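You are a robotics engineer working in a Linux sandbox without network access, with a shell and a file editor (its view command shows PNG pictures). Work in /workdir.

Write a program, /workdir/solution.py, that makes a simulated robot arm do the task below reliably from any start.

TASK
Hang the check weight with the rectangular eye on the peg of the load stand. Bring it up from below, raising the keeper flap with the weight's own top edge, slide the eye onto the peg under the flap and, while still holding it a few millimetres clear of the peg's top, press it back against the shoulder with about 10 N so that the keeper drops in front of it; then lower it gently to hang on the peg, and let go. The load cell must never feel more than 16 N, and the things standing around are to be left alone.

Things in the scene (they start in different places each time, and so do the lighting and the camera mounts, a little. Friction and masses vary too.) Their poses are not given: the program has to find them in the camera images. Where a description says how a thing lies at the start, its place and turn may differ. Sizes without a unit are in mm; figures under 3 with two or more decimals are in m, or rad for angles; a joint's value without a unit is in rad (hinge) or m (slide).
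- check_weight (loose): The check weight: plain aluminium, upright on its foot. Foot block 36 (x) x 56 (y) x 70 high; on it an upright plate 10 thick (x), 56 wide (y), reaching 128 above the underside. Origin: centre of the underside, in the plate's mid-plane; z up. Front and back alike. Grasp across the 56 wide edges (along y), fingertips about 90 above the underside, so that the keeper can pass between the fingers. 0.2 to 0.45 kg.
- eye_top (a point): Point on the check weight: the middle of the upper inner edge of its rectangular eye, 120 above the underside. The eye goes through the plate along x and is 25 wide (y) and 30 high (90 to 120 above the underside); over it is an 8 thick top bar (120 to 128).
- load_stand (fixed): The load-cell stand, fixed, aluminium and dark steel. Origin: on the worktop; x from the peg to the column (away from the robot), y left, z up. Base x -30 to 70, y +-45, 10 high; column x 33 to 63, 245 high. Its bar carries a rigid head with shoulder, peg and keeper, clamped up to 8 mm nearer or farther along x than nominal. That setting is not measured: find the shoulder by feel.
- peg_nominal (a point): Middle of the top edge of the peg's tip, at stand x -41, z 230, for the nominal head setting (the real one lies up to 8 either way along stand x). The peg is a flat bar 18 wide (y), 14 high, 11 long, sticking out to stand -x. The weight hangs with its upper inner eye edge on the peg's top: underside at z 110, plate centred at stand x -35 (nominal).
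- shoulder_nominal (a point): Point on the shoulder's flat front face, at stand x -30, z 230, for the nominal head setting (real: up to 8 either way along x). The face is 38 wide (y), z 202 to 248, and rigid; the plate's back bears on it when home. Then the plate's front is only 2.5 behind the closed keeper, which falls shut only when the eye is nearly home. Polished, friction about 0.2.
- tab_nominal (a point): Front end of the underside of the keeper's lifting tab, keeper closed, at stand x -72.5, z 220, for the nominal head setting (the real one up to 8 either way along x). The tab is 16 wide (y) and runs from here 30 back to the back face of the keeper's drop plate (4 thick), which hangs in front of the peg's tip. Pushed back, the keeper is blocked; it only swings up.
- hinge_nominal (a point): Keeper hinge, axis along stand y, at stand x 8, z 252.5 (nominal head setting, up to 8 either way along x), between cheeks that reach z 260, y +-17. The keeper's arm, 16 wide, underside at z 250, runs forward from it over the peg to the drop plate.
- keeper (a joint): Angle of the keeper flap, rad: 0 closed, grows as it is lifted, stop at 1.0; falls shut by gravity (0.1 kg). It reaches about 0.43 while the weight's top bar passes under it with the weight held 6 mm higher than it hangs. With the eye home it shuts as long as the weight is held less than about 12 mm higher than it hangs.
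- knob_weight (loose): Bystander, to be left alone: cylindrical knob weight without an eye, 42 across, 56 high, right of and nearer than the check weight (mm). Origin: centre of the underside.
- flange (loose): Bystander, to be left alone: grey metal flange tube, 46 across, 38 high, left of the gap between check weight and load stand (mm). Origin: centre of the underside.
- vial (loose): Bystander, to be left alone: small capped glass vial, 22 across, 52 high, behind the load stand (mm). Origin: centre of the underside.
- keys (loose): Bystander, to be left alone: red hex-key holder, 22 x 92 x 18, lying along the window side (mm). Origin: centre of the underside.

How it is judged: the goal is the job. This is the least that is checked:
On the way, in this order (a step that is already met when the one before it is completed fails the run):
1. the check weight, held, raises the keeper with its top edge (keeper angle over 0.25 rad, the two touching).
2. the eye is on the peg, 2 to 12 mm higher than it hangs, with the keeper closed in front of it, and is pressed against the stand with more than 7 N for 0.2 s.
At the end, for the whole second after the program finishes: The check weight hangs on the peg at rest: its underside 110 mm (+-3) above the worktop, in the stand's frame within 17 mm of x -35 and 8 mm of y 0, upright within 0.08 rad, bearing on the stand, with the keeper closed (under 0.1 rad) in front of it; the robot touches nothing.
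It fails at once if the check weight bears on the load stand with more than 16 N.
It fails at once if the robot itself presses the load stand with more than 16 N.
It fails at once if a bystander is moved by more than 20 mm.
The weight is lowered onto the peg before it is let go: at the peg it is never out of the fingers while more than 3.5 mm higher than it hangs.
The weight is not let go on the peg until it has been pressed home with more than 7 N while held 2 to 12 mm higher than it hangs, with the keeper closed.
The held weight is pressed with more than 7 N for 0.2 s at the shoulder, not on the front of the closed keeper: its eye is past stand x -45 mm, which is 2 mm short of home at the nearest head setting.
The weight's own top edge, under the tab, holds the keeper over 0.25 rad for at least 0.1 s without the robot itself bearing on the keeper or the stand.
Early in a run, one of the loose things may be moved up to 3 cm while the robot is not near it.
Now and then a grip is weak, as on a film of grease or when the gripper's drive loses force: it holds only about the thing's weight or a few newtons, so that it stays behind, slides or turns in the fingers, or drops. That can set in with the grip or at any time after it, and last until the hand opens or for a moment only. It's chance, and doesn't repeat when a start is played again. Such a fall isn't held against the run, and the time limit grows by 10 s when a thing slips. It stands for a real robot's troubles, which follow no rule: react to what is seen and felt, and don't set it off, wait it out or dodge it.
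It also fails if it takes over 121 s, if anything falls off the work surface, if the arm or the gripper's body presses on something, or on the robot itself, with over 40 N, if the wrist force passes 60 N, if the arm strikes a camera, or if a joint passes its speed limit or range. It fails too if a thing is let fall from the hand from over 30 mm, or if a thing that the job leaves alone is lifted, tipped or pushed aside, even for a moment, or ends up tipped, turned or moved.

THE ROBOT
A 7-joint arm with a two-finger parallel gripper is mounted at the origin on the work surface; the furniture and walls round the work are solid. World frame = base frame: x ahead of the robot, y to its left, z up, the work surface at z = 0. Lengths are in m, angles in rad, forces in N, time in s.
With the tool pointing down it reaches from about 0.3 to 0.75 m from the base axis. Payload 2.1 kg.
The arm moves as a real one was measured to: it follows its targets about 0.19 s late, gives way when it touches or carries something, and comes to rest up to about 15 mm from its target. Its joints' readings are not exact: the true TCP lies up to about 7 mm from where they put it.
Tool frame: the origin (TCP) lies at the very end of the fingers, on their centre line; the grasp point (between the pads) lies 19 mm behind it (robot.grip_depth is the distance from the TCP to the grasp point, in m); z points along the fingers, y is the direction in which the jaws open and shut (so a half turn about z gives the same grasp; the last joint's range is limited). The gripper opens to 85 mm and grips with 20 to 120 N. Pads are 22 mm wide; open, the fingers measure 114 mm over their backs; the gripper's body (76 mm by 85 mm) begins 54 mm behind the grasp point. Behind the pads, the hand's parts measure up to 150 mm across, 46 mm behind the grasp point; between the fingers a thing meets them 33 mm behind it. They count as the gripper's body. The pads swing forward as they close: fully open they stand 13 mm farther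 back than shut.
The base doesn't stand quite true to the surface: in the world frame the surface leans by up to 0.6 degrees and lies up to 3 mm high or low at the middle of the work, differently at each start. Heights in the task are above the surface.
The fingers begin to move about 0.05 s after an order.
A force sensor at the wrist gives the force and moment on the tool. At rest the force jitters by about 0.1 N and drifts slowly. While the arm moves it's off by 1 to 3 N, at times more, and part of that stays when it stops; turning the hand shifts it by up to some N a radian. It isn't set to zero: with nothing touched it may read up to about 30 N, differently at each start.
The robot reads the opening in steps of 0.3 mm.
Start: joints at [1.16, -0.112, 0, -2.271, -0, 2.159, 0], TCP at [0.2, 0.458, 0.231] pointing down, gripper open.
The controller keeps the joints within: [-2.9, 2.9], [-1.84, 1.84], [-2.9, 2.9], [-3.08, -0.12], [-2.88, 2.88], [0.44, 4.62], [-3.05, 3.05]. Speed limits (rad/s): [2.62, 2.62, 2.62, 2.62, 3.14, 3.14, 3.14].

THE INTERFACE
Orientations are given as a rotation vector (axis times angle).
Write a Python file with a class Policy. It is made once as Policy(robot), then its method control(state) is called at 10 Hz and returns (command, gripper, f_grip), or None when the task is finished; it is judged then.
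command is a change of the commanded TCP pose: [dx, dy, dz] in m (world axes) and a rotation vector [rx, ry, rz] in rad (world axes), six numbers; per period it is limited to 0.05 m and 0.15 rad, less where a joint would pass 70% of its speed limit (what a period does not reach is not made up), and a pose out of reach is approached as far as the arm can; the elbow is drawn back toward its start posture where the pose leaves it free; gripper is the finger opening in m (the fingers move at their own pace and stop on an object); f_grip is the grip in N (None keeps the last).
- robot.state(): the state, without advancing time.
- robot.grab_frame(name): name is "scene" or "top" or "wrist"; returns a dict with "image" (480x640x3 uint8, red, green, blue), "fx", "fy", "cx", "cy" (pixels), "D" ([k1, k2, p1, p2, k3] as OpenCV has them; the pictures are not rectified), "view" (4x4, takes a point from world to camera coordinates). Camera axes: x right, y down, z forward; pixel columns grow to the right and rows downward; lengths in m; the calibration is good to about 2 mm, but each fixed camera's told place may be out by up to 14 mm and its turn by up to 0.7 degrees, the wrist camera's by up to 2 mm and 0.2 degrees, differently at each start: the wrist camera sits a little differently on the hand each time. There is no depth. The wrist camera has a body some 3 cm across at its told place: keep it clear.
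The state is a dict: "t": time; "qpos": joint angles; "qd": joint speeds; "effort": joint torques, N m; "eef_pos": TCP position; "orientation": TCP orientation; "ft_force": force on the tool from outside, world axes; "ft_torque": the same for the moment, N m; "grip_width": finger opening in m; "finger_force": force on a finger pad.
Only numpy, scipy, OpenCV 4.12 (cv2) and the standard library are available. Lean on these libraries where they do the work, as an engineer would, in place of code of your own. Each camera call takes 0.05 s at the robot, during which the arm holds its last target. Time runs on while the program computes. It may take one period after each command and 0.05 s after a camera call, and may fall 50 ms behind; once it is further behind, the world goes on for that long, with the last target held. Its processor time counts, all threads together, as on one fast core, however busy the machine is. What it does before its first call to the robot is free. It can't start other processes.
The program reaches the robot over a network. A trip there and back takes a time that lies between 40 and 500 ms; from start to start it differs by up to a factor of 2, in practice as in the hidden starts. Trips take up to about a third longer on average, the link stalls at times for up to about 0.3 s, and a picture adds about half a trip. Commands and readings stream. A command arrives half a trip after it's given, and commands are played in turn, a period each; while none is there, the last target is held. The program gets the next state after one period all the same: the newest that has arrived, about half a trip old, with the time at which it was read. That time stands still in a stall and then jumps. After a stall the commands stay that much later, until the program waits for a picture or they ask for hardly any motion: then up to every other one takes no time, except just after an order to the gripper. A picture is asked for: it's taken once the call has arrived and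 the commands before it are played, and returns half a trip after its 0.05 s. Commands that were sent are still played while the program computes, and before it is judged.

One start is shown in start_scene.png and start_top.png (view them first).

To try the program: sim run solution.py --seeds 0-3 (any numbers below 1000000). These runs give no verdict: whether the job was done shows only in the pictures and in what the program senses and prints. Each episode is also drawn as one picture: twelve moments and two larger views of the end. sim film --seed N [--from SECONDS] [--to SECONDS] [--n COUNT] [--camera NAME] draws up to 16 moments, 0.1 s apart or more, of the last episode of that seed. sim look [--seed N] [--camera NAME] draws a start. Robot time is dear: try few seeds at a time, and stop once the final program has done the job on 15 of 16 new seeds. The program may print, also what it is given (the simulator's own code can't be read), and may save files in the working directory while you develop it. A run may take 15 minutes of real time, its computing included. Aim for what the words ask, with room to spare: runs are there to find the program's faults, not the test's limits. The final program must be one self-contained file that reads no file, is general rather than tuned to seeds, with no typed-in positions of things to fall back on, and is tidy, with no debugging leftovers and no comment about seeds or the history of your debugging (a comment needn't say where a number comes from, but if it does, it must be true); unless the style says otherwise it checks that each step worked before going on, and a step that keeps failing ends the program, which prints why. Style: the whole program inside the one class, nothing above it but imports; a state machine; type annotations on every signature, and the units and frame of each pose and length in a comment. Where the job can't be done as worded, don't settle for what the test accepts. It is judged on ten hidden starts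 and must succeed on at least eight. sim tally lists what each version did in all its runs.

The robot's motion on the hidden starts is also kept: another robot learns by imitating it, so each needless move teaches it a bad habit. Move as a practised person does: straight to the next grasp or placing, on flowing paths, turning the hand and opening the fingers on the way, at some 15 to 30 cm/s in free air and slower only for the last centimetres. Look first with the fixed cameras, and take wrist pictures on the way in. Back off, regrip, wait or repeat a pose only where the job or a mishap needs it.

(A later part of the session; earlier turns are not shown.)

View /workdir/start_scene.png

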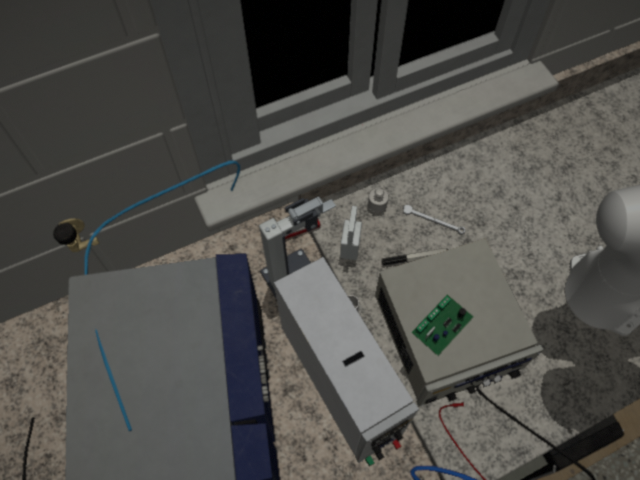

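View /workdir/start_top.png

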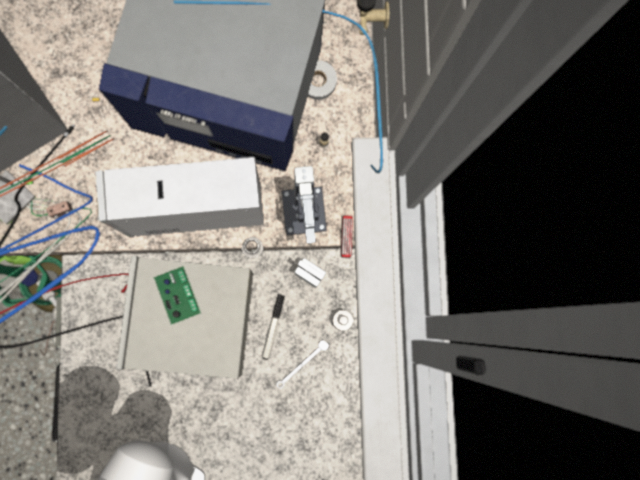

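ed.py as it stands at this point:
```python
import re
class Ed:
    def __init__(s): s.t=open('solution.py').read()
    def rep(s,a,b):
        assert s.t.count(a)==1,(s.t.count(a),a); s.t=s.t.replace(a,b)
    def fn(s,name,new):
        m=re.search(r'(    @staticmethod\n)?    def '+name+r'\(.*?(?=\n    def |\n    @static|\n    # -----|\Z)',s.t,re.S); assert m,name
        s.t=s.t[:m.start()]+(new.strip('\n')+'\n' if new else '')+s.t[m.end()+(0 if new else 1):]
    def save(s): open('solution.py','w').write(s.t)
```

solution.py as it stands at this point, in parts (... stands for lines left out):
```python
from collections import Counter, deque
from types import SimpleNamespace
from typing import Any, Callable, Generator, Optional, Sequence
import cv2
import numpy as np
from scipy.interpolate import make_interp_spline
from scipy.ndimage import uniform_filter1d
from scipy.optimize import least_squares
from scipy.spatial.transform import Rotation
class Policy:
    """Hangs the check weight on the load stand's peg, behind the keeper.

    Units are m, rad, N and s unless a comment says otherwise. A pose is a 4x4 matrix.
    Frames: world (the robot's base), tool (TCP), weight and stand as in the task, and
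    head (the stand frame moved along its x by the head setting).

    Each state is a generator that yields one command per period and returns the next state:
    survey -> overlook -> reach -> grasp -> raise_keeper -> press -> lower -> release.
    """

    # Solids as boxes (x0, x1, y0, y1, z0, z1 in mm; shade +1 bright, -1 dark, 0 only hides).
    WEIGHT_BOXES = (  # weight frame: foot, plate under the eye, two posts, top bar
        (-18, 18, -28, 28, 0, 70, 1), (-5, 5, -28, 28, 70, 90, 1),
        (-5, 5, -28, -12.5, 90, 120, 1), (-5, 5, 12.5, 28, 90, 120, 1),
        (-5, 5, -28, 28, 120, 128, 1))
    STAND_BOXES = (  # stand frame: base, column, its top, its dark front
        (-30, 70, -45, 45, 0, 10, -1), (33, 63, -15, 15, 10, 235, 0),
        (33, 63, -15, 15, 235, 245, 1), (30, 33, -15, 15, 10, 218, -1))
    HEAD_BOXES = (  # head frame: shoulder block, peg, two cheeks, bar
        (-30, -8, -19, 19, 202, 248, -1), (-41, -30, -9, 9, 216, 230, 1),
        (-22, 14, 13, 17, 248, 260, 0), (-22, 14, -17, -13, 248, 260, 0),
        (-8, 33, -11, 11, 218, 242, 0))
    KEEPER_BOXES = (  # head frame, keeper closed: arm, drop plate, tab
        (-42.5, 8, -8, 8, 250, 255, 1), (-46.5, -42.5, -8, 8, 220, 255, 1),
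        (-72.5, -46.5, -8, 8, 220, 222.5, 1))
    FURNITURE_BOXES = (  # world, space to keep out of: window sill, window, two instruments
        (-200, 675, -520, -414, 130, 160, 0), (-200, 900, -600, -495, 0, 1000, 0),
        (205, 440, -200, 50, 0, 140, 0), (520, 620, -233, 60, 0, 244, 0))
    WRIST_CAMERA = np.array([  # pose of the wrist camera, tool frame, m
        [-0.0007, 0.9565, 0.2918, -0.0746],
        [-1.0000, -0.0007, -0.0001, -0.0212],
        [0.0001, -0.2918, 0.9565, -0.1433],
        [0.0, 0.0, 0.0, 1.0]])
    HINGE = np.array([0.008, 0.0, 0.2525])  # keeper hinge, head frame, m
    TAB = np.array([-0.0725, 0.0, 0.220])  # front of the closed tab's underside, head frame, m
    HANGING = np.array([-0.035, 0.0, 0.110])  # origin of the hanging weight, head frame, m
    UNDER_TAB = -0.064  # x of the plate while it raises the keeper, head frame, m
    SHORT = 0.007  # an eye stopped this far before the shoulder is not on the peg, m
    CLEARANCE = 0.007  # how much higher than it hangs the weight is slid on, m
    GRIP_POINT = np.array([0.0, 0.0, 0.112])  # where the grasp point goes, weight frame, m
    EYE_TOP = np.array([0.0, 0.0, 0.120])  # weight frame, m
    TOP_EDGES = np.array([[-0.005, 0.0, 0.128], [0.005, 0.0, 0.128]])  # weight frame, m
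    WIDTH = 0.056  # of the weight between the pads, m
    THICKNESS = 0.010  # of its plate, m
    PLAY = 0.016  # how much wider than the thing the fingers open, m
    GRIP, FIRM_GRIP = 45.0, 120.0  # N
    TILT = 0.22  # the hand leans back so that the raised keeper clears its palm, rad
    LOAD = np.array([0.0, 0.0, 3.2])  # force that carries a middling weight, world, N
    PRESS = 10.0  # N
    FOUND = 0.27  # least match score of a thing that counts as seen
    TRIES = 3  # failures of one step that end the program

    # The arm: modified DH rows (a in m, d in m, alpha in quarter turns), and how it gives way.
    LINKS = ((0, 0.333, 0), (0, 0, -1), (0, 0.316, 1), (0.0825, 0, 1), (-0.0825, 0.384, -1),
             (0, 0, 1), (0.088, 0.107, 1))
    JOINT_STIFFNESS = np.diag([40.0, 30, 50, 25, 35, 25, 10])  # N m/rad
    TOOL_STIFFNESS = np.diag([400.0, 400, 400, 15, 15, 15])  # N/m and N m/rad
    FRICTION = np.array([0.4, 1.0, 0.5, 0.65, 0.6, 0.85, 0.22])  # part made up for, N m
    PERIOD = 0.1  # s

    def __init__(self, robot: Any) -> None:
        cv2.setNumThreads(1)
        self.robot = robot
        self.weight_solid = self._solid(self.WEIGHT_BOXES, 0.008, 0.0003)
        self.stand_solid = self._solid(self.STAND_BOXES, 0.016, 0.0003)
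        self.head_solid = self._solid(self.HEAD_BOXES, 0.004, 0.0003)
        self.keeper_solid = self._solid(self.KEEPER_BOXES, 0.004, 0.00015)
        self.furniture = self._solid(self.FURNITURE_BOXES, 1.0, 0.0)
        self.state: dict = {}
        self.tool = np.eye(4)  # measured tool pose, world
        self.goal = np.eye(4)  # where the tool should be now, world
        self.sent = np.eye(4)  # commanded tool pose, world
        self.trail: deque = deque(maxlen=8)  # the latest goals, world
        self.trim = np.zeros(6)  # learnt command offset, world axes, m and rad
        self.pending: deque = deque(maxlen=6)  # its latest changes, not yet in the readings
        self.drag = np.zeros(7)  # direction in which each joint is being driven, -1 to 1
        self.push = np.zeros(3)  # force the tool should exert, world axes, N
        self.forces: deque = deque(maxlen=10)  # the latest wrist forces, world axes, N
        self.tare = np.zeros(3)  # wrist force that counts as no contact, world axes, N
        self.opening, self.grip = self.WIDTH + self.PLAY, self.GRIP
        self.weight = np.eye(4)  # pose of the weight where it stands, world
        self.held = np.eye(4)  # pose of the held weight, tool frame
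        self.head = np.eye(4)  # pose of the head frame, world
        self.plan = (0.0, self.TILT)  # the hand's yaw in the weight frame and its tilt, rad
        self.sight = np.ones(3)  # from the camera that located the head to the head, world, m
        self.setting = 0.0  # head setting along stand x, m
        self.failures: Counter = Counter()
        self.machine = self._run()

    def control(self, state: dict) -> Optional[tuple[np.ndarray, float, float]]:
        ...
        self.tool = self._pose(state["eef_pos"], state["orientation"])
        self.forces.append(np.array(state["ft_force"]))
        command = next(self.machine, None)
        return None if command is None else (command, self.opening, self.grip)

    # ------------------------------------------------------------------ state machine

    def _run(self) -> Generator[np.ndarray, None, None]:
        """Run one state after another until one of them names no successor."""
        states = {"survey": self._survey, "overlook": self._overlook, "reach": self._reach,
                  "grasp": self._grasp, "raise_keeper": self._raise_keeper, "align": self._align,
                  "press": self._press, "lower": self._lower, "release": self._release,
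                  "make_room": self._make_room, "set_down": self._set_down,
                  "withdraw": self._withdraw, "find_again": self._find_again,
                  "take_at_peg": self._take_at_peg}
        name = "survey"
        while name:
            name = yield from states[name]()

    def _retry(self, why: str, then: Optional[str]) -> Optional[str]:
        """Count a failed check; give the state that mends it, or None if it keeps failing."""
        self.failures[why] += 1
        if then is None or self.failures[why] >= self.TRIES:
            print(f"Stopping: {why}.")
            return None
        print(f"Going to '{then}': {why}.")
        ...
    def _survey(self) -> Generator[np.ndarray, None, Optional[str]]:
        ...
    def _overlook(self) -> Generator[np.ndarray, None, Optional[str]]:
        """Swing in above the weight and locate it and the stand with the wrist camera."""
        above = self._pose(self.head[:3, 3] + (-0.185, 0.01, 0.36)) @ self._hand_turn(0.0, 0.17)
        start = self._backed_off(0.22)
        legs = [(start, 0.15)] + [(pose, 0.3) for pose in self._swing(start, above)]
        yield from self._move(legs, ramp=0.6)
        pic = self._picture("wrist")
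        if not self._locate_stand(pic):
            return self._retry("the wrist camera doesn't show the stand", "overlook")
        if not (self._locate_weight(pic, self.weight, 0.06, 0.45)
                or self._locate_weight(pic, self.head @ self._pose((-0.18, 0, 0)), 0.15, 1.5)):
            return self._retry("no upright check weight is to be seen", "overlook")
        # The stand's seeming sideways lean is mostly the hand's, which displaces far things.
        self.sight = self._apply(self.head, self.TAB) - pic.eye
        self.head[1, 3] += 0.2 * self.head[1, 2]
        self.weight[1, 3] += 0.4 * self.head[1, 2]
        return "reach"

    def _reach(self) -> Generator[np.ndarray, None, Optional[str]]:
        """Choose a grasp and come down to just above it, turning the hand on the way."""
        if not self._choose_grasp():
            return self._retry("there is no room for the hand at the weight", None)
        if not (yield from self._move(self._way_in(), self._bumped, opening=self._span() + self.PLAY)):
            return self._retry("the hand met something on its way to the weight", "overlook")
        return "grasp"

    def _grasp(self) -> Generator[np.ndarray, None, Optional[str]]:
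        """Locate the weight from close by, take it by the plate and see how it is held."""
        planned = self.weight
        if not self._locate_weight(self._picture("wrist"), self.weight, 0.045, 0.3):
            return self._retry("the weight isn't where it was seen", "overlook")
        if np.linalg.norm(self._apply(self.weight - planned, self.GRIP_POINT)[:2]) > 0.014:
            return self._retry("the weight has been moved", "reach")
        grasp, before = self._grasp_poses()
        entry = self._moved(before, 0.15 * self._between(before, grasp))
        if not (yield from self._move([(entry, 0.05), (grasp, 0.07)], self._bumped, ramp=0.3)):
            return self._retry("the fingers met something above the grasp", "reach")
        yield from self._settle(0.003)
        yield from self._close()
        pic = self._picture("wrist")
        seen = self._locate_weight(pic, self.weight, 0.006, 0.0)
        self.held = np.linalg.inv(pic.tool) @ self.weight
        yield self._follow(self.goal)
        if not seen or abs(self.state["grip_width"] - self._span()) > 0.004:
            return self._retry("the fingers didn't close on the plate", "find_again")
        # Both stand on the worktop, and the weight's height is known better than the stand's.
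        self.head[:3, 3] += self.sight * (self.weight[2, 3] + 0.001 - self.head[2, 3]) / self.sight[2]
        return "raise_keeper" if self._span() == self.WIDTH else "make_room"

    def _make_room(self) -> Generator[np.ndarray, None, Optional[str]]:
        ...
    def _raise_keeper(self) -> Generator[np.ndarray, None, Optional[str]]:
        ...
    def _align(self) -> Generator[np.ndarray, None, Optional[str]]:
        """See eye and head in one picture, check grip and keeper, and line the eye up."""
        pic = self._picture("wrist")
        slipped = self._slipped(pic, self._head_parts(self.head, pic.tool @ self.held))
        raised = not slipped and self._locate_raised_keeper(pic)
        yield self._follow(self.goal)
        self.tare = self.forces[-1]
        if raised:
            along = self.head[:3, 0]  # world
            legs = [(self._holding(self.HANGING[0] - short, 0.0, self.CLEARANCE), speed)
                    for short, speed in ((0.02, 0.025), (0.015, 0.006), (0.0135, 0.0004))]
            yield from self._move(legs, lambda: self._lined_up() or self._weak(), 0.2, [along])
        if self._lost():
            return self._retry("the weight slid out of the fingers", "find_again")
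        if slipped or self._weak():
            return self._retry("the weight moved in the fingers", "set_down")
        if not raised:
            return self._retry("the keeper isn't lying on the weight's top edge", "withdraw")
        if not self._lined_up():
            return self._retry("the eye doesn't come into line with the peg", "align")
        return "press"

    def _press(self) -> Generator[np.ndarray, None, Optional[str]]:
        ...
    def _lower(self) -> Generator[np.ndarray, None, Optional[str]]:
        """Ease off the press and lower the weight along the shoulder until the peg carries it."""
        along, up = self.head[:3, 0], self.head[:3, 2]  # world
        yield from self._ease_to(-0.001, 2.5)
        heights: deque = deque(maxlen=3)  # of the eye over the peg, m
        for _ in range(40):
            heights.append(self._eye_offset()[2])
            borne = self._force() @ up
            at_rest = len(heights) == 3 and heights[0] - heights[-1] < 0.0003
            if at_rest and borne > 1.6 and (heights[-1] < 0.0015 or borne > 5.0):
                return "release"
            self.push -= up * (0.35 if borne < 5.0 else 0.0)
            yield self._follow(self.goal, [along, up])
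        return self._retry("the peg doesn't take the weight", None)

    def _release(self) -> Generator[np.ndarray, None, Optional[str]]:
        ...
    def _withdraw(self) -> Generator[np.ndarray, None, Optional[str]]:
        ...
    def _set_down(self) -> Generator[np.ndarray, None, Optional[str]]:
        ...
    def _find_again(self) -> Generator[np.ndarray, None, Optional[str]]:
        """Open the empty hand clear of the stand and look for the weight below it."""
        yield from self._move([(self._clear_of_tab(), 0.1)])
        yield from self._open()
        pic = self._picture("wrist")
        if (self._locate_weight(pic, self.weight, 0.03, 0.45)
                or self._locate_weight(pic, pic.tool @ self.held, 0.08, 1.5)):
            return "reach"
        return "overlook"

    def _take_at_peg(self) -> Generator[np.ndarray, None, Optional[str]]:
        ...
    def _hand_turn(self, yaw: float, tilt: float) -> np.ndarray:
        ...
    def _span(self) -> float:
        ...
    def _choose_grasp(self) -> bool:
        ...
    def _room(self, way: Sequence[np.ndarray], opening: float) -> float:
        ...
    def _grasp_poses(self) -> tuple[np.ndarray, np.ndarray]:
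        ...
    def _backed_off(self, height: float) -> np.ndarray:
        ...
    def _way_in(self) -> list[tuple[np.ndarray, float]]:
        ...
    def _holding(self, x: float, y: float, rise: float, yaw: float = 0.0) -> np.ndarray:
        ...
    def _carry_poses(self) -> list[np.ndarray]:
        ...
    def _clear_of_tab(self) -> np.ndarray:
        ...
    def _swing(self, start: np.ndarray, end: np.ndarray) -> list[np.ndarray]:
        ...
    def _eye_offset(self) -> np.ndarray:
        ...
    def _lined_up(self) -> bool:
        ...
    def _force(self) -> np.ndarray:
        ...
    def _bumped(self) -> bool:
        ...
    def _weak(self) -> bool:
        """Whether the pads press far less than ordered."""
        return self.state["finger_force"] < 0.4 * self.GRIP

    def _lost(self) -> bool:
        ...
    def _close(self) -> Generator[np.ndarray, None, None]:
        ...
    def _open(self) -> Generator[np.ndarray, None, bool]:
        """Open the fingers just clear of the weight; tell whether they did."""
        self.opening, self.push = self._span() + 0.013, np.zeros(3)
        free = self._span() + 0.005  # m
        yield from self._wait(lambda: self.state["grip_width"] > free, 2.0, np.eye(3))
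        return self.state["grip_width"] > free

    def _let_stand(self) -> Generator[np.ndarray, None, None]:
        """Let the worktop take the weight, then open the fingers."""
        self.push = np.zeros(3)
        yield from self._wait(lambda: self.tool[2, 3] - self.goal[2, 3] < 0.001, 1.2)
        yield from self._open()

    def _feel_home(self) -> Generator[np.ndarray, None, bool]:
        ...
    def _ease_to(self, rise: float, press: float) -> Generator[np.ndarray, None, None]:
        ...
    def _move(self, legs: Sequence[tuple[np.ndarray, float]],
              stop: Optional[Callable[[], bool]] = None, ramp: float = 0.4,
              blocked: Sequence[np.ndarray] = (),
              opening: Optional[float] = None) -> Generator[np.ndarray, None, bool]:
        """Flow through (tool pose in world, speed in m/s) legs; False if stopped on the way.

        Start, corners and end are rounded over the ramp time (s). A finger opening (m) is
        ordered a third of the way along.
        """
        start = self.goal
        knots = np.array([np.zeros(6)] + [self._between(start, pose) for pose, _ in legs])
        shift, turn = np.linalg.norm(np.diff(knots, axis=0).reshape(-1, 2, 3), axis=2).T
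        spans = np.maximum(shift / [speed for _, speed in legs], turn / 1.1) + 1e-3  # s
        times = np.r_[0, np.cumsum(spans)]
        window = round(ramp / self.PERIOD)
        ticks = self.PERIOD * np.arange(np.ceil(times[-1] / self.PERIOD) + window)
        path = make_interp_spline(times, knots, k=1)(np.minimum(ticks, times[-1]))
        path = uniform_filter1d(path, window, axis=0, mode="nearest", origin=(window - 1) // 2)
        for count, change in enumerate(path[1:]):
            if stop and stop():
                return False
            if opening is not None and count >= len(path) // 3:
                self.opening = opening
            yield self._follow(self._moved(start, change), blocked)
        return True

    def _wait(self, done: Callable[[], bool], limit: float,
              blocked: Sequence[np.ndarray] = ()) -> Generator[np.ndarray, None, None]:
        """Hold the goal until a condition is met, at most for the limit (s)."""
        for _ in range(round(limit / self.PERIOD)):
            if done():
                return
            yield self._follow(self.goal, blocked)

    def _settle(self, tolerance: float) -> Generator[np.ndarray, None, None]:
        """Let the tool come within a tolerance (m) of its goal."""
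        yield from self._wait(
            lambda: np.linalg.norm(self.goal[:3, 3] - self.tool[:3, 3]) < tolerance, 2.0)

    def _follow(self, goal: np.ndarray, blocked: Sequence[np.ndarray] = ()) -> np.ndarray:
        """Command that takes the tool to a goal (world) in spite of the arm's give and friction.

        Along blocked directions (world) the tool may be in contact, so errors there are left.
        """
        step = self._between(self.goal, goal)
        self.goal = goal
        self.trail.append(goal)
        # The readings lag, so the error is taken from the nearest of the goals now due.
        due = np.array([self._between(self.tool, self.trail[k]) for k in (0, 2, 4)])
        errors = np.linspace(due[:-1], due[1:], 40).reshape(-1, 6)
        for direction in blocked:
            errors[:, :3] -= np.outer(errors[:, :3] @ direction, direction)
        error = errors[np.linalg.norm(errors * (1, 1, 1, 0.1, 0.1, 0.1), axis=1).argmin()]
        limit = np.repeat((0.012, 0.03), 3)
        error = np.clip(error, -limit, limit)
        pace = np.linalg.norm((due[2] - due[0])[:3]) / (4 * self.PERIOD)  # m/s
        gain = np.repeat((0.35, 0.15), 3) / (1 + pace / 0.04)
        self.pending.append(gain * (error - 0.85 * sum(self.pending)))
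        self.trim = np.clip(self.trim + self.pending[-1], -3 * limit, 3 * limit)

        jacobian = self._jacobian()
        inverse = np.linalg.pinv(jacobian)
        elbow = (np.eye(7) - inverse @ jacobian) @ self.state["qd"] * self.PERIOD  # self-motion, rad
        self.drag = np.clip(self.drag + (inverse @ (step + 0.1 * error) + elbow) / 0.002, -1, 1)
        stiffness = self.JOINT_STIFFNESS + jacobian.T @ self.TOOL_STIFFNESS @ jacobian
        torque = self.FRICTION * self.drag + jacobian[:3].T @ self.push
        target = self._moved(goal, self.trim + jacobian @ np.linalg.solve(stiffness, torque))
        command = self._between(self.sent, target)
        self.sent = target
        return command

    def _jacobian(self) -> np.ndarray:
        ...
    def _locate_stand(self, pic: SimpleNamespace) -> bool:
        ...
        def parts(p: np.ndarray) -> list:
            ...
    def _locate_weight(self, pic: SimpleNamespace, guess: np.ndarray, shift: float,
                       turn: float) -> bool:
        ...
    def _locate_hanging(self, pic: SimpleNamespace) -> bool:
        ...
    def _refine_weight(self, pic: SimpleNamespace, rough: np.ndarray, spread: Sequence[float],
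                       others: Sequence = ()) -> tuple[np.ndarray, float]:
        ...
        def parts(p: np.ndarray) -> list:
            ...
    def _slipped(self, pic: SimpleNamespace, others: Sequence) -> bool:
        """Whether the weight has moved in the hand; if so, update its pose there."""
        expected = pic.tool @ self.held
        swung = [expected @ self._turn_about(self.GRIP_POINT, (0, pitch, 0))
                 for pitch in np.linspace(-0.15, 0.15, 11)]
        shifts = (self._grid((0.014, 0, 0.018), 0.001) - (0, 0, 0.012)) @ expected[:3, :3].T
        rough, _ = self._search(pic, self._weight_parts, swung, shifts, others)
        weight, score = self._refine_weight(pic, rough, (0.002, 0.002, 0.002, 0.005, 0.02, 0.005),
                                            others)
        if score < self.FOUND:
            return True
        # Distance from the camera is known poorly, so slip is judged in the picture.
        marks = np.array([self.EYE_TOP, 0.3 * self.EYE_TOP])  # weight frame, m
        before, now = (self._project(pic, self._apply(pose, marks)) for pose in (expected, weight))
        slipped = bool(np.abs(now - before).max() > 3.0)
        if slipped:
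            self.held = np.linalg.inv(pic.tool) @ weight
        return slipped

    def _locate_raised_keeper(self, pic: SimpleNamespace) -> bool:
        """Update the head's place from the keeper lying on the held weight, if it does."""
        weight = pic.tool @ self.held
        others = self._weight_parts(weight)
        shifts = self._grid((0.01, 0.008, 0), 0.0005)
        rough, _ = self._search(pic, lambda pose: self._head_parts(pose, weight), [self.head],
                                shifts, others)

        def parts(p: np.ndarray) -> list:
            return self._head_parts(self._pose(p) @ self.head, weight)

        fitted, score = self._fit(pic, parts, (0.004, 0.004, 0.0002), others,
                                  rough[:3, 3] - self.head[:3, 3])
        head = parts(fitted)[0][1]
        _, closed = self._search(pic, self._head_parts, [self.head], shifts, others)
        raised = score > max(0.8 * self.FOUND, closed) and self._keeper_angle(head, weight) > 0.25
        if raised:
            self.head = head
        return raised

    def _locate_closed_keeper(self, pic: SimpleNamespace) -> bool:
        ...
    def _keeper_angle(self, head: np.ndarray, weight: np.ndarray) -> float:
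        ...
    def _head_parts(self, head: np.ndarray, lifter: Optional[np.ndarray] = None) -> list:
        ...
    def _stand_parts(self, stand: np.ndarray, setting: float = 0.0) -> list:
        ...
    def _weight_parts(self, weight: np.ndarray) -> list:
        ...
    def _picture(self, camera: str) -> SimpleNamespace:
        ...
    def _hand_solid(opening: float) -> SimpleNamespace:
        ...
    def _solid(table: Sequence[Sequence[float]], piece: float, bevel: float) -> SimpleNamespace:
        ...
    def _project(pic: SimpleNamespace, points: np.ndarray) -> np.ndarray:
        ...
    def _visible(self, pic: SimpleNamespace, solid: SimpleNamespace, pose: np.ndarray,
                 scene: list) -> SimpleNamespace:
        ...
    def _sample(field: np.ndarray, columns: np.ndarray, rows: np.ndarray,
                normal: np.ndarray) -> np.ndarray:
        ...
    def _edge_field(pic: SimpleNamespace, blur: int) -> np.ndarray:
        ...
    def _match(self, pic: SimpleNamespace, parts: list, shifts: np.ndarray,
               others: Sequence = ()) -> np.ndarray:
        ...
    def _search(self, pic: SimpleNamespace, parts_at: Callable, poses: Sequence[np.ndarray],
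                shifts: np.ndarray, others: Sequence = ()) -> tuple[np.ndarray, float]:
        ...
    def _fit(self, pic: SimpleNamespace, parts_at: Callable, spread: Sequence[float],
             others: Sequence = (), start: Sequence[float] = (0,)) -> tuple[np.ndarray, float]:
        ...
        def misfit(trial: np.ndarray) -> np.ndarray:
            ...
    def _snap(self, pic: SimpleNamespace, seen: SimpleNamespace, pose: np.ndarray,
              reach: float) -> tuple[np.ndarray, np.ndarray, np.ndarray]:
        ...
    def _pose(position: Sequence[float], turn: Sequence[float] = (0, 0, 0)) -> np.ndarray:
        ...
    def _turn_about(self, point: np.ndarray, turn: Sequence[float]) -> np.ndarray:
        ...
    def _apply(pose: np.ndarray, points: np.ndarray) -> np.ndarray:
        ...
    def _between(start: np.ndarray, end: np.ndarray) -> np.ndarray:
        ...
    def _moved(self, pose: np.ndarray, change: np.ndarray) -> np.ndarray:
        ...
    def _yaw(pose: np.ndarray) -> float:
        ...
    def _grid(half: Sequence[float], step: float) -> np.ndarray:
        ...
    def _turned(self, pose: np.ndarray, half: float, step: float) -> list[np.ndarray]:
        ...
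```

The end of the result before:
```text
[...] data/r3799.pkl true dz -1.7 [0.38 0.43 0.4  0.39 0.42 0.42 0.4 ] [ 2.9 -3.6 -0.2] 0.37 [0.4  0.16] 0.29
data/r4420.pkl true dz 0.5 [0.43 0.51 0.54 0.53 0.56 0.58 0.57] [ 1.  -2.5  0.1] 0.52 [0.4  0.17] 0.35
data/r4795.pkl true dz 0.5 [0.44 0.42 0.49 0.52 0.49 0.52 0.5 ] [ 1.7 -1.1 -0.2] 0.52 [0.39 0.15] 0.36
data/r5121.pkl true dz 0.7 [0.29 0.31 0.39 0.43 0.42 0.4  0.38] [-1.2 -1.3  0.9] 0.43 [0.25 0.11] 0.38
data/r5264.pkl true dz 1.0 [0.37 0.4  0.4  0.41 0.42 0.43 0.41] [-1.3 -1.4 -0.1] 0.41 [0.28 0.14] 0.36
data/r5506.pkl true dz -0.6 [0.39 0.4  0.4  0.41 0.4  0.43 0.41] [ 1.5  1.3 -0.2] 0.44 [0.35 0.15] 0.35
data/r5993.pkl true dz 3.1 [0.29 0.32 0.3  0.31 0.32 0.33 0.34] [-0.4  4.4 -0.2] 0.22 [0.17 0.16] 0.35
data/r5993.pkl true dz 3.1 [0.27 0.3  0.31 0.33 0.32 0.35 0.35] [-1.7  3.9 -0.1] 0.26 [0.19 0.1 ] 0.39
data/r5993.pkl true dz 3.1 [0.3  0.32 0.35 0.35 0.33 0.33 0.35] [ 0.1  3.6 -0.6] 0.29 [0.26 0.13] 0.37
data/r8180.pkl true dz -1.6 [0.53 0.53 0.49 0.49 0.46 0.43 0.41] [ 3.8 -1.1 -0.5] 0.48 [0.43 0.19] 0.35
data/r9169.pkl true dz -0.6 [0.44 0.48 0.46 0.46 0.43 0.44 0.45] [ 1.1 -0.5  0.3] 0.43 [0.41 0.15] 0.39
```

```bash
cd /workdir; python3 - <<'E'
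from ed import *
e=Ed()
e.rep("[0.4, 1.0, 0.5, 0.65, 0.6, 0.85, 0.22])  # part made up for, N m","[0.55, 0.85, 0.3, 0.35, 0.7, 0.75, 0.27])  # the part made up for, N m\n    SAG = np.array([-0.2, -1.4, 0.1, 1.3, 0.1, 0.6, 0.0])  # torque that keeps it from sagging, N m")
e.rep("torque = self.FRICTION * self.drag +","torque = self.SAG + self.FRICTION * self.drag +")
e.rep("np.repeat((0.35, 0.15), 3)","np.repeat((0.25, 0.12), 3)")
e.rep('''        self.sent = target
''','''        command /= max(1.0, np.abs(inverse @ command).max() / (self.JOINT_SPEED * self.PERIOD),
                       np.linalg.norm(command[:3]) / 0.048, np.linalg.norm(command[3:]) / 0.145)
        self.sent = self._moved(self.sent, command)
''')
e.rep("    PERIOD = 0.1","    JOINT_SPEED = 1.5  # commands keep under this, so that the controller cuts none short, rad/s\n    PERIOD = 0.1")
e.rep('''        shift, turn = np.linalg.norm(np.diff(knots, axis=0).reshape(-1, 2, 3), axis=2).T
        spans = np.maximum(shift / [speed for _, speed in legs], turn / 1.1) + 1e-3  # s
''','''        steps = np.diff(knots, axis=0)
        spans = np.maximum(np.linalg.norm(steps[:, :3], axis=1) / [speed for _, speed in legs],
                           np.linalg.norm(steps[:, 3:] / self.TURN_RATES, axis=1)) + 1e-3  # s
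''')
e.rep("    PERIOD = 0.1","    TURN_RATES = (0.45, 0.45, 1.1)  # of the tool about the world axes, rad/s\n    PERIOD = 0.1")
e.rep('''        self.furniture = ''','''        self.tab_solid = self._solid(self.KEEPER_BOXES[2:], 0.003, 0.00015)
        self.furniture = ''')
e.rep('''        _, closed = self._search(pic, self._head_parts, [self.head], shifts, others)
        raised = score > max(0.8 * self.FOUND, closed) and self._keeper_angle(head, weight) > 0.25
''','''        up, down = (self._match(pic, [(self.tab_solid, pose)], self._grid((0.002, 0, 0), 0.0005),
                                others).max() for pose in (keeper, head))
        raised = (score > 0.8 * self.FOUND and up > 0.8 * down
                  and self._keeper_angle(head, weight) > 0.25)
''')
e.rep("        head = parts(fitted)[0][1]\n","        (_, head), (_, keeper) = parts(fitted)\n")
e.rep('''        shifts = self._grid((0.01, 0.008, 0), 0.0005)
''','')
e.rep("                                shifts, others)\n\n        def parts","                                self._grid((0.01, 0.008, 0), 0.0005), others)\n\n        def parts")
e.rep("SHORT = 0.007","SHORT = 0.008")
e.rep("((0.02, 0.025), (0.015, 0.006), (0.0135, 0.0004))","((0.02, 0.025), (0.016, 0.006), (0.0145, 0.0004))")
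e.rep("self.weight[2, 3] + 0.001 - self.head[2, 3]","self.weight[2, 3] - self.head[2, 3]")
e.rep("CLEARANCE = 0.007","CLEARANCE = 0.0075")
e.rep('''        if not self._locate_stand(pic):
            return self._retry("the wrist camera doesn't show the stand", "overlook")
        if not (self._locate_weight(pic, self.weight, 0.06, 0.45)
                or self._locate_weight(pic, self.head @ self._pose((-0.18, 0, 0)), 0.15, 1.5)):
''','''        surveyed = self.head[:3, 3]  # world, m
        if not self._locate_stand(pic):
            return self._retry("the wrist camera doesn't show the stand", "overlook")
        expected = self._pose(self.head[:3, 3] - surveyed) @ self.weight
        lane = self._pose(self.head[:3, 3] - (0.18, 0, 0))
        if not self._locate_weight(pic, [(expected, 0.05, 0.45), (lane, 0.15, 1.5)], 0.0003):
''')
e.fn('_locate_weight','''
    def _locate_weight(self, pic: SimpleNamespace, places: Sequence[tuple[np.ndarray, float, float]],
                       height: float) -> bool:
        """Update the standing weight's pose, whose height is known to the given spread (m).

        Each place is a guess (world) with the shift (m) and turn (rad) to search round it. Later
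        places are tried only while the match is doubtful, and must do clearly better.
        """
        needed = self.FOUND
        for guess, shift, turn in places:
            yaw = self._yaw(np.linalg.inv(self.head) @ guess)
            upright = self.head @ self._pose((0, 0, 0), (0, 0, yaw))
            upright[:3, 3] = *guess[:2, 3], self.head[2, 3] / 2
            rough = [self._search(pic, self._weight_parts, [pose], self._grid((shift, shift, 0), 0.003))
                     for pose in self._turned(upright, turn, 0.14)]
            fine = [self._search(pic, self._weight_parts, self._turned(pose, 0.05, 0.05),
                                 self._grid((0.0075, 0.0075, 2 * height), 0.0015))
                    for pose, _ in sorted(rough, key=lambda found: found[1])[-3:]]
            best, _ = max(fine, key=lambda found: found[1])
            weight, score = self._refine_weight(pic, best, (0.005, 0.005, height, 0.004, 0.004, 0.1))
            if score > needed:
                self.weight, needed = weight, score + 0.08
            if score > self.SURE:
                break
        return needed > self.FOUND
''')
e.rep("    TRIES = 3","    SURE = 0.45  # match score that leaves no doubt\n    TRIES = 4")
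e.rep('''        if (self._locate_weight(pic, self.weight, 0.03, 0.45)
                or self._locate_weight(pic, pic.tool @ self.held, 0.08, 1.5)):
            return "reach"
        return "overlook"''','''        places = [(self.weight, 0.03, 0.45), (pic.tool @ self.held, 0.08, 1.5)]
        return "reach" if self._locate_weight(pic, places, 0.002) else "overlook"''')
e.fn('_grasp','''
    def _straddle(self) -> Generator[np.ndarray, None, Optional[str]]:
        """Locate the weight from close by and bring the pads down beside its plate."""
        planned = self.weight
        height = 0.003 if self._span() == self.WIDTH else 0.001  # hard to tell from edge on, m
        if not self._locate_weight(self._picture("wrist"), [(planned, 0.045, 0.3)], height):
            return self._retry("the weight isn't where it was seen", "overlook")
        if np.linalg.norm(self._apply(self.weight - planned, self.GRIP_POINT)[:2]) > 0.012:
            return self._retry("the weight has been moved", "reach")
        grasp, before = self._grasp_poses()
        entry = self._moved(before, 0.15 * self._between(before, grasp))
        if not (yield from self._move([(entry, 0.05), (grasp, 0.07)], self._bumped, ramp=0.3)):
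            return self._retry("the fingers met something above the grasp", "reach")
        if not (yield from self._settle(0.004)):
            return self._retry("the fingers don't get down to the grasp", "reach")
        return "grasp"

    def _grasp(self) -> Generator[np.ndarray, None, Optional[str]]:
        """Close the fingers, and see and feel how the weight is held."""
        yield from self._close()
        pic = self._picture("wrist")
        seen = self._locate_weight(pic, [(self.weight, 0.006, 0.0)], 0.004)
        self.held = np.linalg.inv(pic.tool) @ self.weight
        yield from self._wait(lambda: not self._weak(), 0.8, np.eye(3))
        if not seen or abs(self.state["grip_width"] - self._span()) > 0.004:
            return self._retry("the fingers didn't close on the plate", "find_again")
        if self._weak():
            yield from self._open()
            return self._retry("the grip is weak", "grasp")
        # Both stand on the worktop, and the weight's height is known better than the stand's.
        self.head[:3, 3] += self.sight * (self.weight[2, 3] - self.head[2, 3]) / self.sight[2]
        return "raise_keeper" if self._span() == self.WIDTH else "make_room"
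''')
e.rep('''on its way to the weight", "overlook")
        return "grasp"''','''on its way to the weight", "overlook")
        return "straddle"''')
e.fn('_run','''
    def _run(self) -> Generator[np.ndarray, None, None]:
        """Run one state after another until one of them names no successor."""
        states = {
            "survey": self._survey, "overlook": self._overlook, "reach": self._reach,
            "straddle": self._straddle, "grasp": self._grasp, "make_room": self._make_room,
            "raise_keeper": self._raise_keeper, "align": self._align, "press": self._press,
            "lower": self._lower, "release": self._release, "withdraw": self._withdraw,
            "set_down": self._set_down, "find_again": self._find_again,
            "take_at_peg": self._take_at_peg}
        name = "survey"
        while name:
            name = yield from states[name]()
''')
e.rep("survey -> overlook -> reach -> grasp -> raise_keeper -> press -> lower -> release.","""survey -> overlook -> reach -> straddle -> grasp -> raise_keeper -> align -> press -> lower
    -> release. A weight that stands too close to the window sill for this grasp is first moved
    out (make_room). The states withdraw, set_down, find_again and take_at_peg mend mishaps.""")
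e.fn('_wait','''
    def _wait(self, done: Callable[[], bool], limit: float,
              blocked: Sequence[np.ndarray] = ()) -> Generator[np.ndarray, None, bool]:
        """Hold the goal until a condition is met, at most for the limit (s); tell whether it is."""
        for _ in range(round(limit / self.PERIOD)):
            if done():
                break
            yield self._follow(self.goal, blocked)
        return done()
''')
e.fn('_settle','''
    def _settle(self, tolerance: float) -> Generator[np.ndarray, None, bool]:
        """Let the tool come within a tolerance (m) of its goal; tell whether it did."""
        def there() -> bool:
            return bool(np.linalg.norm(self.goal[:3, 3] - self.tool[:3, 3]) < tolerance)

        yield from self._wait(lambda: there() or self._bumped(), 2.5)
        return there()
''')
e.rep('''        yield from self._wait(lambda: self.state["grip_width"] > free, 2.0, np.eye(3))
        return self.state["grip_width"] > free''','''        return (yield from self._wait(lambda: self.state["grip_width"] > free, 2.0, np.eye(3)))''')
e.rep("< 0.4 * self.GRIP","< 0.7 * self.GRIP");e.rep("press far less than","press much less than")
e.rep("self.goal[2, 3] < 0.001, 1.2)","self.goal[2, 3] < 0.002, 0.8, np.eye(3))")
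e.rep('''            borne = self._force() @ up
            at_rest = len(heights) == 3 and heights[0] - heights[-1] < 0.0003
            if at_rest and borne > 1.6 and (heights[-1] < 0.0015 or borne > 5.0):
                return "release"''','''            borne = self._force() @ (up + 0.25 * along)  # beyond the shoulder's friction, N
            stopped = len(heights) == 3 and heights[0] - heights[-1] < 0.0003
            down = heights[-1] < -0.005 or (stopped and (heights[-1] < 0.001 or borne > 4.5))
            if self._lost() or (down and borne > 2.0):
                return "release"''')
e.save()
w=open('wrap.txt').read().replace("reach grasp","reach straddle grasp");open('wrap.txt','w').write(w)
E
cat > inj.txt <<'E'

Base2=Policy
class Policy(Base2):
    done=False;cnt=0
    def mode(s): return {'4795':'tilt','4420':'drop','8180':'eye','0015':'side','2311':'peg','9169':'drop2'}.get('%04d'%(int(abs(s.F[0]['view'][0,3])*1e7)%10000))
    def _choose_grasp(s):
        r=super()._choose_grasp()
        if s.mode()=='tilt': s.plan=(s.plan[0],.64)
        return r
    def _carry_poses(s):
        w=super()._carry_poses()
        if s.mode()=='eye' and not s.done:
            s.done=True;w[3]=s._holding(-.1,0,.007);w[4]=s._holding(-.08,0,.007)
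        return w
    def _locate_raised_keeper(s,p):
        r=super()._locate_raised_keeper(p)
        if s.mode()=='side' and not s.done: s.done=True;s.head[1,3]-=.006
        return r
    def control(s,st):
        c=super().control(st)
        if c is None: return c
        m=s.mode();x=s._eye_offset()
        if not s.done and ((m=='drop' and s.ph=='raise_keeper' and x[2]>-.06) or (m=='drop2' and s.ph=='raise_keeper' and x[0]>-.045) or (m=='peg' and s.ph=='press' and x[0]>-.005)):
            s.done=True;s.cnt=7
        if s.cnt:
            s.cnt-=1
            if m=='peg' and s.cnt==0: s.fake=2
            return c[0],.064,c[2]
        return c
    fake=0
    def _lost(s):
        if s.fake: s.fake-=1;return True
        return super()._lost()
E
cat solution.py wrap.txt inj.txt > devi.py; sim run devi.py --seeds 11,12,9,13,6,8
```

```text
seed 11: ran (54.13 s, 0.36 s of it while the program computed)
  peaks (forces smoothed over 0.04 s; joint_speed as a share of its limit): {'wrist_N': 4.99, 'joint_speed': 0.57}
  printed:
    Going to 'set_down': the weight moved in the fingers.
    Going to 'set_down': the weight moved in the fingers.
    Going to 'set_down': the weight moved in the fingers.
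    Stopping: the weight moved in the fingers.
    4795 head [ 553.3 -346.1    1.7] -0.17 set 4.4 W [ 368.4 -309.7   -0.1] -0.28 plan 0.00 0.64 lean [ 4.  13.1]
    survey@0.8 | overlook@4.2[0.65, 0.58] | reach@6.9 | straddle@9.3[0.38] | grasp@10.7[0.37] | raise_keeper@13.8 | align@14.5[0.44, 'SLIP'] eye[-30.7  -1.2   6.9] F[-0.  0.  0.] | set_down@18.3 | reach@19.3 | straddle@21.8[0.38] | grasp@23.2[0.42] | raise_keeper@26.3 | align@27.0[0.41, 'SLIP'] eye[-30.3  -2.1   6.7] F[ 0.  -0.1  0.2] | set_down@31.0 | reach@31.9 | straddle@34.5[0.35] | grasp@35.7[0.45] | raise_keeper@38.9 | align@39.7[0.38, 'SLIP'] eye[-30.7  -1.4   6.5] F[0.3 0.  0. ] | set_down@43.6 | reach@44.6 | straddle@47.1[0.39] | grasp@48.5[0.47] | raise_keeper@51.7 | align@52.4[0.44, 'SLIP'] eye[-30.   -1.4   7. ] F[-0.2  0.1  0. ]
seed 12: ran (18.02 s, 1.3 s of it while the program computed)
  peaks (forces smoothed over 0.04 s; joint_speed as a share of its limit): {'wrist_N': 4.07, 'joint_speed': 0.44}
  printed:
    Going to 'set_down': the grip has lost its force.
    Stopping: there is no room for the hand at the weight.
    4420 head [ 591.1 -346.6    3. ] -0.1 set 5.2 W [ 398.4 -357.5    1.5] -1.03 plan 0.00 0.64 lean [ 2.4 14. ]
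    survey@0.7 | overlook@4.1[0.71, 0.59] | reach@6.7 | straddle@8.5[0.68] | grasp@9.6[0.61] | raise_keeper@11.2 | set_down@12.0 | find_again@13.0[0.24, 0.18] | overlook@15.4[0.66, 0.28, 0.19] | reach@15.4
seed 9: ran (29.89 s, 0.38 s of it while the program computed)
  peaks (forces smoothed over 0.04 s; joint_speed as a share of its limit): {'wrist_N': 11.18, 'joint_speed': 0.44}
  printed:
    Going to 'withdraw': the keeper isn't lying on the weight's top edge.
    Going to 'press': the grip gave way under the press.
    The weight hangs on the peg behind the keeper.
    8180 head [ 592.8 -325.3    2.5] 0.11 set -0.7 W [ 355.4 -323.5   -1.4] -1.1 plan 0.00 0.22 lean [-2.7 11.7]
    survey@0.6 | overlook@3.9[0.56, 0.57] | reach@6.5 | straddle@8.2[0.66] | grasp@9.1[0.69] | raise_keeper@12.5 | align@13.1[0.62, 0.25] eye[-27.9  -0.9   6.9] F[0. 0. 0.] | withdraw@14.0 | raise_keeper@16.2 | align@17.9[0.6, 0.49] eye[-19.4   1.2   8.2] F[0.4 0.3 0.4] | press@21.8[0.54, 'SLIP', 0.47] eye[-2.2 -1.1  6.6] F[0.5 0.4 0.8] | press@25.0[0.54, 'SLIP', 0.45] eye[-0.1  1.   6.9] F[-10.3  -0.1   1.7] | lower@26.5 eye[-0.7 -1.9 -0.7] F[-2.7  1.4  3.5] | release@28.0[0.56]
seed 13: ran (30.77 s, 0.41 s of it while the program computed)
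  peaks (forces smoothed over 0.04 s; joint_speed as a share of its limit): {'wrist_N': 12.46, 'joint_speed': 0.4}
  printed:
    Going to 'align': the eye caught on the peg's tip.
    The weight hangs on the peg behind the keeper.
    0015 head [ 588.3 -311.5    6.3] 0.12 set -1.0 W [ 440.5 -334.6   -1.8] 0.41 plan 0.00 0.22 lean [-3.4  6.3]
    survey@0.8 | overlook@4.1[0.59, 0.54] | reach@6.4 | straddle@8.5[0.48] | grasp@9.7[0.49] | raise_keeper@12.6 | align@15.1[0.45, 0.34] eye[-17.4   1.2   7.5] F[ 0.5 -0.1 -0.2] | press@17.4 eye[-16.1  -5.1   6.6] F[ 0.7  0.4 -0. ] | align@19.9[0.48, 0.34] eye[-19.1   1.1   8.3] F[ 0.1  0.3 -0.1] | press@24.5[0.44, 0.4] eye[-0.1 -0.8  5.2] F[-11.5   0.6   1.9] | lower@27.1 eye[-0.9  0.3 -2.7] F[-1.1  0.3  2.8] | release@28.7[0.54]
seed 6: ran (27.39 s, 0.38 s of it while the program computed)
  peaks (forces smoothed over 0.04 s; joint_speed as a share of its limit): {'wrist_N': 12.59, 'joint_speed': 0.2}
  printed:
    Going to 'take_at_peg': the weight slid out of the fingers.
    The weight hangs on the peg behind the keeper.
    2311 head [ 583.4 -323.3    4.8] -0.03 set 5.3 W [ 458.  -321.5    1.1] 0.1 plan 0.00 0.22 lean [ 2.8 17.4]
    survey@0.7 | overlook@4.0[0.66, 0.59] | reach@6.2 | straddle@7.9[0.68] | grasp@8.8[0.62] | raise_keeper@11.4 | align@13.1[0.57, 0.49] eye[-20.    1.2   8.1] F[ 0.4  0.2 -0.3] | press@15.1 eye[ 4.  -0.5 15.2] F[0.4 0.2 3.2] | take_at_peg@17.8[0.6, 0.62] | press@22.5[0.63, 'SLIP', 0.54] eye[-0.   2.2 10. ] F[-10.8   0.4   1.6] | lower@24.0 eye[-0.9 -3.5 -0.2] F[-2.2  1.   3.4] | release@25.5[0.6]
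seed 8: ran (38.18 s, 2.59 s of it while the program computed)
  peaks (forces smoothed over 0.04 s; joint_speed as a share of its limit): {'wrist_N': 3.54, 'joint_speed': 0.48}
  printed:
    Going to 'set_down': the grip has lost its force.
    Going to 'reach': the weight has been moved.
    Going to 'overlook': the weight isn't where it was seen.
    Going to 'overlook': the weight isn't where it was seen.
    Going to 'overlook': the weight isn't where it was seen.
    Stopping: the weight isn't where it was seen.
    9169 head [ 565.8 -283.3   -1. ] 0.12 set -1.4 W [ 430.2 -338.1   -1.3] 0.58 plan -1.57 0.22 lean [-1.4  6. ]
    survey@0.7 | overlook@3.9[0.61, 0.56] | reach@6.3 | straddle@8.2[0.56] | grasp@9.3[0.57] | raise_keeper@11.8 | set_down@12.7 | find_again@13.8[0.28, 0.32] | reach@15.6 | straddle@15.6[0.28] | reach@17.2 | straddle@17.2[0.2] | overlook@19.5[0.6, 0.32, 0.24] | reach@23.0 | straddle@23.0[0.25] | overlook@25.9[0.59, 0.3, 0.37] | reach@29.6 | straddle@29.6[0.23] | overlook@32.7[0.53, 0.32, 0.32] | reach@36.2 | straddle@36.2[0.15]
seed 6 drawn, picture: /workdir/pics/film_37_6.png
seed 8 drawn, picture: /workdir/pics/film_37_8.png
seed 9 drawn, picture: /workdir/pics/film_37_9.png
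seed 11 drawn, picture: /workdir/pics/film_37_11.png
seed 12 drawn, picture: /workdir/pics/film_37_12.png
seed 13 drawn, picture: /workdir/pics/film_37_13.png
6 run
```

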